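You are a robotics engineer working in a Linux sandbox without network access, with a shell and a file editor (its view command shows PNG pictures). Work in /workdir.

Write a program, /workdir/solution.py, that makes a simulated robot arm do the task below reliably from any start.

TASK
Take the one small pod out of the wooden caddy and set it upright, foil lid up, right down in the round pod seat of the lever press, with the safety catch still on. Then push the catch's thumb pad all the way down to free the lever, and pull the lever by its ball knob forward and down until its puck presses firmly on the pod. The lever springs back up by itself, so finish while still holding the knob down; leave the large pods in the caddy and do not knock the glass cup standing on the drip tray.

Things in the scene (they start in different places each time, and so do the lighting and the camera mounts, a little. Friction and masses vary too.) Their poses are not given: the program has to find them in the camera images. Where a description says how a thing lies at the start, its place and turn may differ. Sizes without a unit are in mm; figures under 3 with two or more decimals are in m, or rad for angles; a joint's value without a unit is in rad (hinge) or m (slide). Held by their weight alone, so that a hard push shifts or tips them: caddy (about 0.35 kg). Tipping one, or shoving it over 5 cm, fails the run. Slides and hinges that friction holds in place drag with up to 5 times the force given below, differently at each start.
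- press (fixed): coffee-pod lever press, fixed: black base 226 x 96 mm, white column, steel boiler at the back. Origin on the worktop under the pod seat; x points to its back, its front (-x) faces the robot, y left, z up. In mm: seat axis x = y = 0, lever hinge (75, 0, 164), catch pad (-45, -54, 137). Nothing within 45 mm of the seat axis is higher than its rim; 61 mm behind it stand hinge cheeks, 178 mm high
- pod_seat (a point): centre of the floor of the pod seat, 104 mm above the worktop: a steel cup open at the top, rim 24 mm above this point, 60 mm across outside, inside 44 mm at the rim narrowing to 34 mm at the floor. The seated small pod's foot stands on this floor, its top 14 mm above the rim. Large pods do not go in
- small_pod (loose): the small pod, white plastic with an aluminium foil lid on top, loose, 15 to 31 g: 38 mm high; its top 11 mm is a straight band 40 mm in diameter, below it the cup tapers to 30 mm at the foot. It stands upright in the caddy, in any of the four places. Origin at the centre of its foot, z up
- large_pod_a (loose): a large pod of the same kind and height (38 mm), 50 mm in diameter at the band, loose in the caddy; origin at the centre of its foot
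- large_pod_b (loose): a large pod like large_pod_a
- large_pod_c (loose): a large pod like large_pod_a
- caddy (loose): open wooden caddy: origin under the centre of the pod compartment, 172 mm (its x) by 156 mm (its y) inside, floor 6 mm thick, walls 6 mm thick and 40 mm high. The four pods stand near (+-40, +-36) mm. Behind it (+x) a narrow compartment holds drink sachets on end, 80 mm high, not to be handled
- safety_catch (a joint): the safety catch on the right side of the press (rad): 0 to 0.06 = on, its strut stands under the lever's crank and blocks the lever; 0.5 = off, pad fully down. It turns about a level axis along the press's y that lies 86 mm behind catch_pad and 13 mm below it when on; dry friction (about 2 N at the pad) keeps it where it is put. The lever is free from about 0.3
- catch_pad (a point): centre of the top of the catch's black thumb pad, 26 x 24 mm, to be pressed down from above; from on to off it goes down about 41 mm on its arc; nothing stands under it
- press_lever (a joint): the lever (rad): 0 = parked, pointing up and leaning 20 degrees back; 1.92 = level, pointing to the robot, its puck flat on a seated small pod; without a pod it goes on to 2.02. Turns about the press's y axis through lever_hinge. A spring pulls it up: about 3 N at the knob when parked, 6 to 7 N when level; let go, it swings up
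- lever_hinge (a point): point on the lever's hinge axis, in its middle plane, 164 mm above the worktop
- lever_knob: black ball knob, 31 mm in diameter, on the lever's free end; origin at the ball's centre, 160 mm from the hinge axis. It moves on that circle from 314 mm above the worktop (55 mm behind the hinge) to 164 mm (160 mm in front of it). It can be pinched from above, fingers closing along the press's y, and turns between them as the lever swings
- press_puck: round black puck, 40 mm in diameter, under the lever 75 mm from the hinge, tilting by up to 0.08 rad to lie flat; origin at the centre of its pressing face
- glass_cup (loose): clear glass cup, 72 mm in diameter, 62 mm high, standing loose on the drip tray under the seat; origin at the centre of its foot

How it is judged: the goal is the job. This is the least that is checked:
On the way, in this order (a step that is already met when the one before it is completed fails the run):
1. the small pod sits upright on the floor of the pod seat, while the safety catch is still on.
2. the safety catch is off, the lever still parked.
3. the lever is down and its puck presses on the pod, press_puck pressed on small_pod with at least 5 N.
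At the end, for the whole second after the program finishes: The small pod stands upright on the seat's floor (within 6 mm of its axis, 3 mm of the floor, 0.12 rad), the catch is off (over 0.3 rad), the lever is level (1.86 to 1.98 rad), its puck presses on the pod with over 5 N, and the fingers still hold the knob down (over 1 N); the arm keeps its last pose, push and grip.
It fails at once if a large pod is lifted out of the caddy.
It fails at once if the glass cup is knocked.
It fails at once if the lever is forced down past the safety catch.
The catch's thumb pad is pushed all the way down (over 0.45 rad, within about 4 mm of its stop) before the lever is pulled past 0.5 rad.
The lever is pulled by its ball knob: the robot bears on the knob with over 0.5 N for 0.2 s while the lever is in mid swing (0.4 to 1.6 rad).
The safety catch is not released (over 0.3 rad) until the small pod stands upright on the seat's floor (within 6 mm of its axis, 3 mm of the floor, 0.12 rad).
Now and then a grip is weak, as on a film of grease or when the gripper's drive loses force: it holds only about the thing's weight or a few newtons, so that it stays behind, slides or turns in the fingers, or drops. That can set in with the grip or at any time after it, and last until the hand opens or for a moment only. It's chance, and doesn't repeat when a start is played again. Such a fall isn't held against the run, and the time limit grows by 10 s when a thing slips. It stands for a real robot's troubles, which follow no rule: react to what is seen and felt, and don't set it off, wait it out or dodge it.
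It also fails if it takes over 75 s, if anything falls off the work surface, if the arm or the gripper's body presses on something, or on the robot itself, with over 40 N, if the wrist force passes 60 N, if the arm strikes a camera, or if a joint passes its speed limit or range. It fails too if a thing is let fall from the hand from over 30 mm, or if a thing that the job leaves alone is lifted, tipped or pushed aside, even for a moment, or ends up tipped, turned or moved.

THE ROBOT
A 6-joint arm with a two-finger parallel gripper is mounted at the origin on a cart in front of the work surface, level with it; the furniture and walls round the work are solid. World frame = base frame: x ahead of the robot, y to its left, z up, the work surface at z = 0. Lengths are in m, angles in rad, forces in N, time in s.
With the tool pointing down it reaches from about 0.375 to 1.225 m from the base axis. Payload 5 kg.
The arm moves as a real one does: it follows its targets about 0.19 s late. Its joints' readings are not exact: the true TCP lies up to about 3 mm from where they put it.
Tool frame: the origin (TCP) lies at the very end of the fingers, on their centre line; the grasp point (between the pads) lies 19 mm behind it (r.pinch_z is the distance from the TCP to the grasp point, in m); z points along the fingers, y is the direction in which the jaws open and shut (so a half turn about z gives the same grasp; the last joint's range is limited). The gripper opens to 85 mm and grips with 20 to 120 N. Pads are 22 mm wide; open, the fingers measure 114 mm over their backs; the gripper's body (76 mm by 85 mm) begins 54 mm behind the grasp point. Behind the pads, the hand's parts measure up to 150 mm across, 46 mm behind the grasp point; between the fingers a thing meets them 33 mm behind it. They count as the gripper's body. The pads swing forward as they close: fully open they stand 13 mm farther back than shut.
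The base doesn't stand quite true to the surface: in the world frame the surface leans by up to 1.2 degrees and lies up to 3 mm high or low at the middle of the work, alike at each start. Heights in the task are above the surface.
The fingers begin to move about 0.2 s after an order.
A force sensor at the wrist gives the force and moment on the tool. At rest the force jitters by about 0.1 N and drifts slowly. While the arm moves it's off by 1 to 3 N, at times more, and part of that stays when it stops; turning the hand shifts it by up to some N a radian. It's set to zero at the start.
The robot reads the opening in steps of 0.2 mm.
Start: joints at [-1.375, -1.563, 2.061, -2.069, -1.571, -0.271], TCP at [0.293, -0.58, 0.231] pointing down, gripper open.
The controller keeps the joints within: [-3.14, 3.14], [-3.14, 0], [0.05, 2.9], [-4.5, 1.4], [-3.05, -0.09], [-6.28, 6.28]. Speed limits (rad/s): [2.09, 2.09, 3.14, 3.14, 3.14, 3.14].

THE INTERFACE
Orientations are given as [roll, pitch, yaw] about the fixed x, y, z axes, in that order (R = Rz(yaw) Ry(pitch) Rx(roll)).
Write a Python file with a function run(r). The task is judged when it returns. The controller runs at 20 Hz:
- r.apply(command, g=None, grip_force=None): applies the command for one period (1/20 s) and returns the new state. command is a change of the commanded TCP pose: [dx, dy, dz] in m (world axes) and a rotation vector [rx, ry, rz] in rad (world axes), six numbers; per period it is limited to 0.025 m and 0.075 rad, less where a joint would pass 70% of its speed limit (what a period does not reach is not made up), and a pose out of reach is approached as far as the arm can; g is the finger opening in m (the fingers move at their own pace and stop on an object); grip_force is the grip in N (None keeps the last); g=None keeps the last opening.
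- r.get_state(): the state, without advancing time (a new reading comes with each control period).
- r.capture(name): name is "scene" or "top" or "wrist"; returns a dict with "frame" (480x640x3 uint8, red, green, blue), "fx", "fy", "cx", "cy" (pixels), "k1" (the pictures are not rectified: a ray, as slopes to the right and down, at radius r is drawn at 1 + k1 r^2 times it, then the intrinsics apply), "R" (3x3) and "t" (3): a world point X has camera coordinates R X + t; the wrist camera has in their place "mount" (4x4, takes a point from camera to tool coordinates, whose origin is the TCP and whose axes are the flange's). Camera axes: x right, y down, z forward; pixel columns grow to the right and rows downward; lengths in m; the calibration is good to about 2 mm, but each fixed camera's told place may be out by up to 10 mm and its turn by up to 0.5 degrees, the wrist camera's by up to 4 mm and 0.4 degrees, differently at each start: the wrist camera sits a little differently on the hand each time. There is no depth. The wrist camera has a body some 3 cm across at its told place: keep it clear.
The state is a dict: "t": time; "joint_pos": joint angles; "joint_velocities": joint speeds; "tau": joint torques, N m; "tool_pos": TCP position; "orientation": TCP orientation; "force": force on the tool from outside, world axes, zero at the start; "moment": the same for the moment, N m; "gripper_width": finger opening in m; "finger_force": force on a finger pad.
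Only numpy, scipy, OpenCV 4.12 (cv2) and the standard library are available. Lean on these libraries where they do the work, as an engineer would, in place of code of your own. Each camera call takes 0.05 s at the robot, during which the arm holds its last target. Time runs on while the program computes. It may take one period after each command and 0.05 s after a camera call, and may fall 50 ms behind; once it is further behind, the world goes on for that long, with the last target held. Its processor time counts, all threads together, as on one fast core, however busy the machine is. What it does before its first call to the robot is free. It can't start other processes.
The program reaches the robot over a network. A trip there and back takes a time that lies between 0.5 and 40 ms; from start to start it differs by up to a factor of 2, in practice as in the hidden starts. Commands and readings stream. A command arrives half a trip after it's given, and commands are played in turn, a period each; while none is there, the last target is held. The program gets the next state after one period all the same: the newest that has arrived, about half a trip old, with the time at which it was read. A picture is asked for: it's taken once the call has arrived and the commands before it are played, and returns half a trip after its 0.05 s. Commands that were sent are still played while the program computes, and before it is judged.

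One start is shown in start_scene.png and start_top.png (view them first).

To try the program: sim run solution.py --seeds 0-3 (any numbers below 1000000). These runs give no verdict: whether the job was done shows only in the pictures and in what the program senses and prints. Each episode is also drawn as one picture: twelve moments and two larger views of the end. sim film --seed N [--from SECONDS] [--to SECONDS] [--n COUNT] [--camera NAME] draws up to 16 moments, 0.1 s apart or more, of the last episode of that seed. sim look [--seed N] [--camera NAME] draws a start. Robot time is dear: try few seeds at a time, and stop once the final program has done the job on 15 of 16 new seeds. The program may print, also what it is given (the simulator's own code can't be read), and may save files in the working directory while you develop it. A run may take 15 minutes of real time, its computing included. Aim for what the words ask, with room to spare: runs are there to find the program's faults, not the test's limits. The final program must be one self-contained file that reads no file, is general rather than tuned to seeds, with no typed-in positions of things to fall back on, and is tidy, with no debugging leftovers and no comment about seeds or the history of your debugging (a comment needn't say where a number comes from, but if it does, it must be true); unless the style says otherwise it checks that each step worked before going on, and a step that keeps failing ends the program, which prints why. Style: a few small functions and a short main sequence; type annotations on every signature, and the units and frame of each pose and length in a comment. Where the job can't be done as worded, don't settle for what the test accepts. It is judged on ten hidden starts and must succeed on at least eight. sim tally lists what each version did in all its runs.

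View /workdir/start_scene.png

View /workdir/start_top.png

```bash
cd /workdir; ls -la; sim --help; sim run --help; sim film --help; sim look --help; nproc; python3 -c "import cv2,scipy,sys;print(cv2.__version__,scipy.__version__,sys.version)"
```

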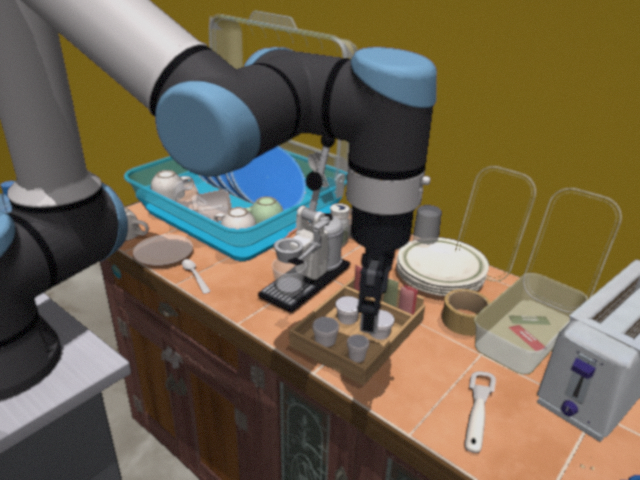

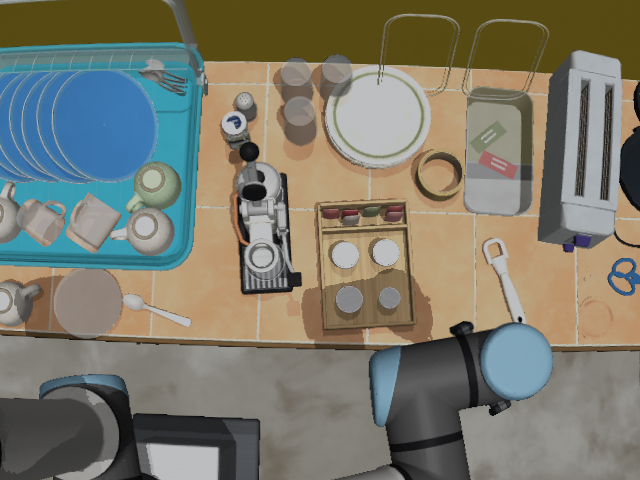

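```text
total 832
drwxr-xr-x  3 agent agent   4096 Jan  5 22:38 .
drwxr-xr-x 23 root  root    4096 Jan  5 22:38 ..
drwxr-xr-x  2 agent agent   4096 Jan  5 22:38 pics
-rw-r--r--  1 agent agent 475470 Jan  1  1970 start_scene.png
-rw-r--r--  1 agent agent 356375 Jan  1  1970 start_top.png
usage: sim [-h] {run,look,film,tally} ...

positional arguments:
  {run,look,film,tally}

options:
  -h, --help            show this help message and exit
usage: sim run [-h] [--seeds SEEDS] [--film] program

positional arguments:
  program

options:
  -h, --help     show this help message and exit
  --seeds SEEDS
  --film
usage: sim film [-h] [--seed SEED] [--from START] [--to STOP] [--n N]
                [--camera CAMERA]

options:
  -h, --help       show this help message and exit
  --seed SEED
  --from START
  --to STOP
  --n N
  --camera CAMERA
usage: sim look [-h] [--seed SEED] [--camera CAMERA]

options:
  -h, --help       show this help message and exit
  --seed SEED
  --camera CAMERA
4
4.12.0 1.16.1 3.13.15 (main, Aug  5 2026, 12:25:43) [GCC 15.3.0]
```

```bash
cd /workdir; for s in 1 2 3 4 5 6; do sim look --seed $s --camera top; done; sim look --seed 1 --camera wrist; ls pics; sim tally
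```

```text
picture: /workdir/pics/look_1.png
picture: /workdir/pics/look_2.png
picture: /workdir/pics/look_3.png
picture: /workdir/pics/look_4.png
picture: /workdir/pics/look_5.png
picture: /workdir/pics/look_6.png
picture: /workdir/pics/look_7.png
look_1.png
look_2.png
look_3.png
look_4.png
look_5.png
look_6.png
look_7.png
no runs yet
```

```bash
cd /workdir; python3 -c "
import cv2,numpy as np
I=[cv2.imread(f'pics/look_{i}.png') for i in range(1,7)]
print(I[0].shape)
cv2.imwrite('m.png',np.vstack([np.hstack(I[i:i+2]) for i in (0,2,4)]))"
```

View /workdir/m.png

View /workdir/pics/look_7.png

```text
(480, 640, 3)
```

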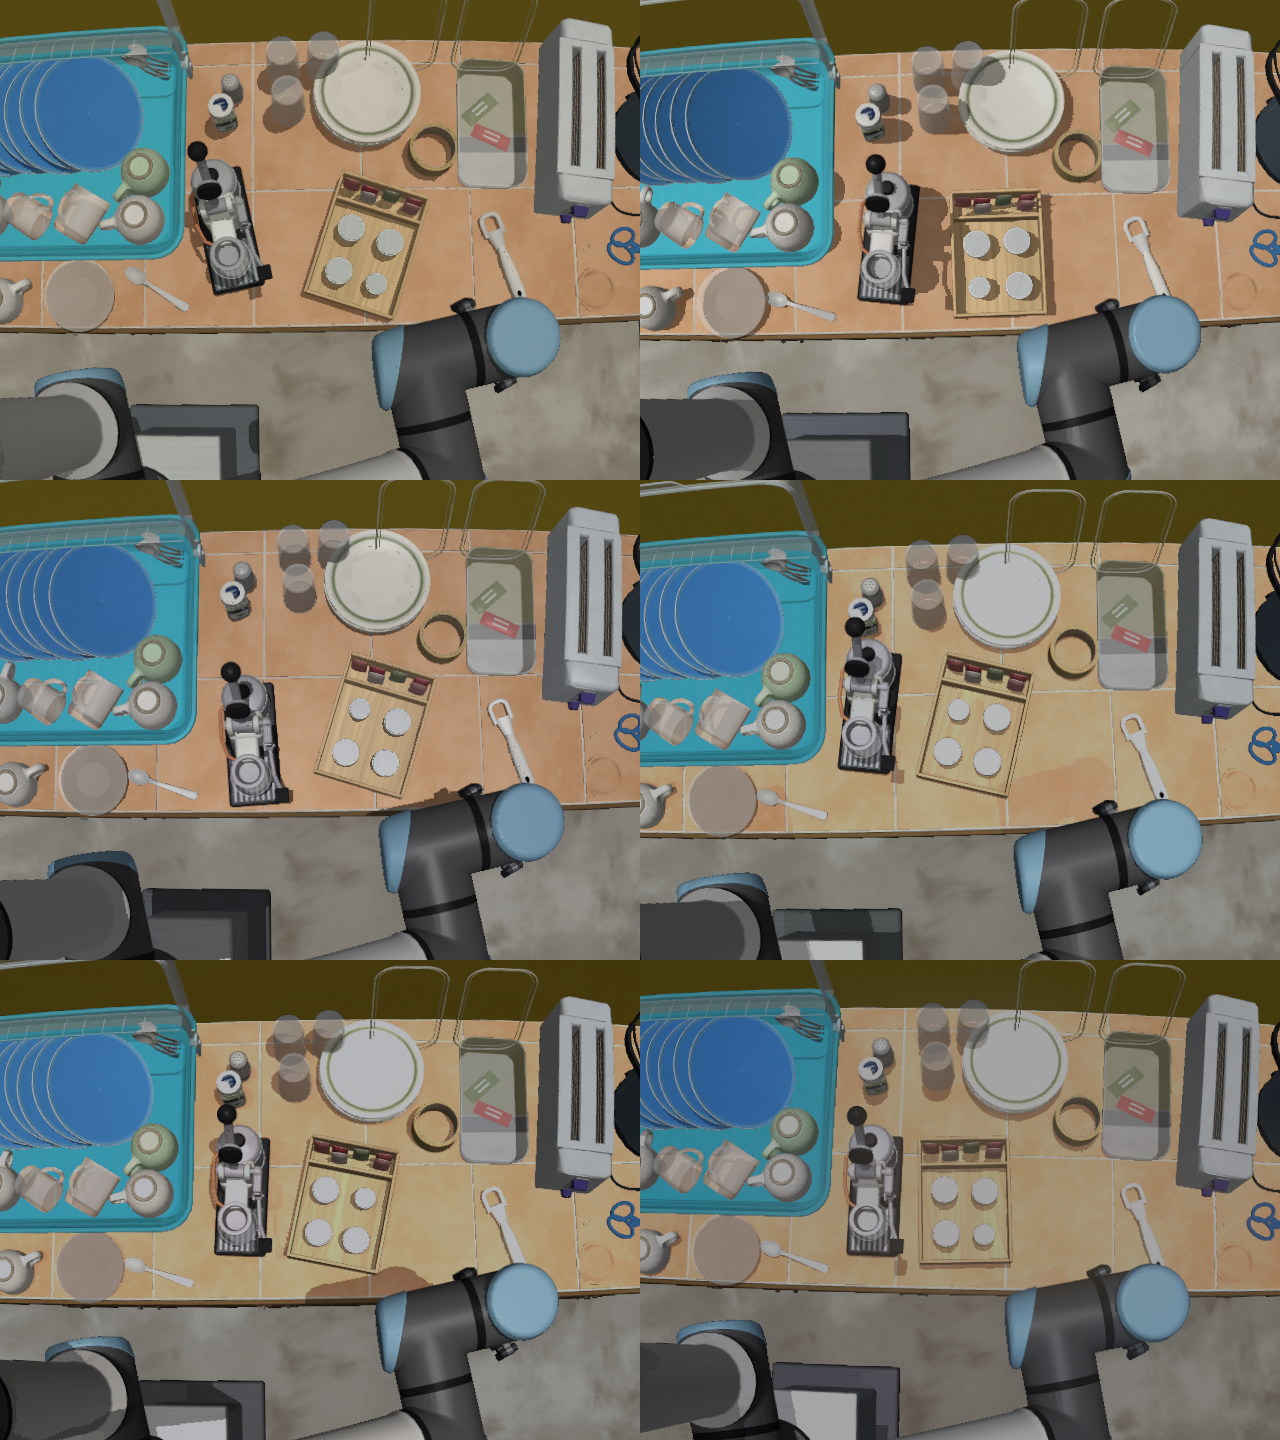

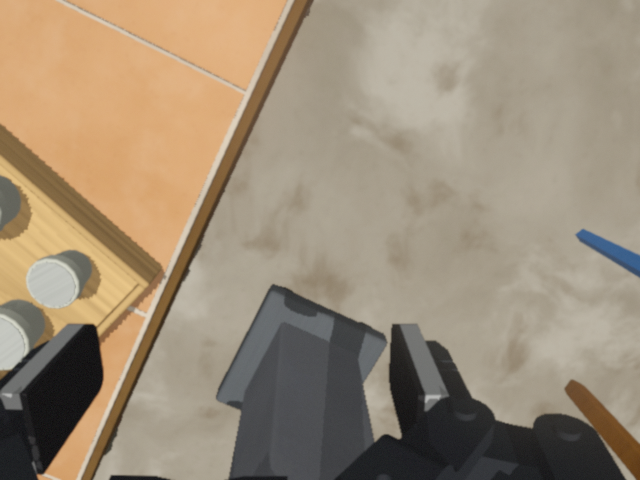

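```bash
cd /workdir; mkdir -p d; cat > p0.py <<'E'
import pickle,numpy as np,glob
np.set_printoptions(precision=4,suppress=True)
def run(r):
    s=r.get_state(); 
    c={n:r.capture(n) for n in ('top','scene','wrist')}
    k=len(glob.glob('/workdir/d/p0_*'))
    print(s, r.pinch_z,[a for a in dir(r) if a[0]!='_'])
    for n in c: print(n,{k:v for k,v in c[n].items() if k!='frame'})
    pickle.dump((s,c),open(f'/workdir/d/p0_{k}.pkl','wb'))
E
time sim run p0.py --seeds 1; ls d
```

```text
seed 1: ran (1.53 s)
  peaks (forces smoothed over 0.04 s; joint_speed as a share of its limit): {'wrist_N': 0.03, 'joint_speed': 0.0}
  printed:
    {'t': 0.0, 'joint_pos': array([-1.375 , -1.5633,  2.0612, -2.0688, -1.5708, -0.271 ]), 'joint_velocities': array([-0.001 ,  0.0009, -0.0022,  0.0001,  0.0031,  0.0017]), 'tau': array([ -0.981 , -41.5943, -41.6439,  -4.135 ,  -0.0286,   0.0044]), 'tool_pos': array([ 0.2925, -0.5805,  0.2313]), 'orientation': array([ 3.1416, -0.0001, -1.104 ]), 'force': array([0., 0., 0.]), 'moment': array([0.0102, 0.0068, 0.0038]), 'finger_force': 0.0, 'gripper_width': 0.08532000000000001} 0.0187 ['PlanningError', 'apply', 'capture', 'get_state', 'pinch_z']
    top {'fx': 822.9275020303049, 'fy': 822.9275020303049, 'cx': 317.637311859499, 'cy': 237.58907903490177, 'k1': -0.33177982250801724, 'R': array([[-0.0189, -0.9998, -0.0116],
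           [-0.9861,  0.0205, -0.1649],
           [ 0.1651,  0.0083, -0.9862]]), 't': array([-0.322 ,  0.5006,  1.4191])}
    scene {'fx': 545.4703333107811, 'fy': 545.4703333107811, 'cx': 316.0291064301862, 'cy': 236.4830643056202, 'k1': 0.057240764394886096, 'R': array([[ 0.6367, -0.7711, -0.0056],
           [-0.3799, -0.3074, -0.8725],
           [ 0.671 ,  0.5576, -0.4886]]), 't': array([-0.5783,  0.2603,  0.9589])}
    wrist {'fx': 495.228429838964, 'fy': 495.228429838964, 'cx': 311.59184672371566, 'cy': 232.4193273212684, 'k1': -0.04954550468619279, 'mount': array([[-0.0001, -0.9574, -0.2889,  0.0732],
           [ 1.    , -0.0004,  0.001 ,  0.0172],
           [-0.0011, -0.2889,  0.9574, -0.1426],
           [ 0.    ,  0.    ,  0.    ,  1.    ]])}
1 run
p0_0.pkl

real	0m4.201s
user	0m0.016s
sys	0m0.016s
```

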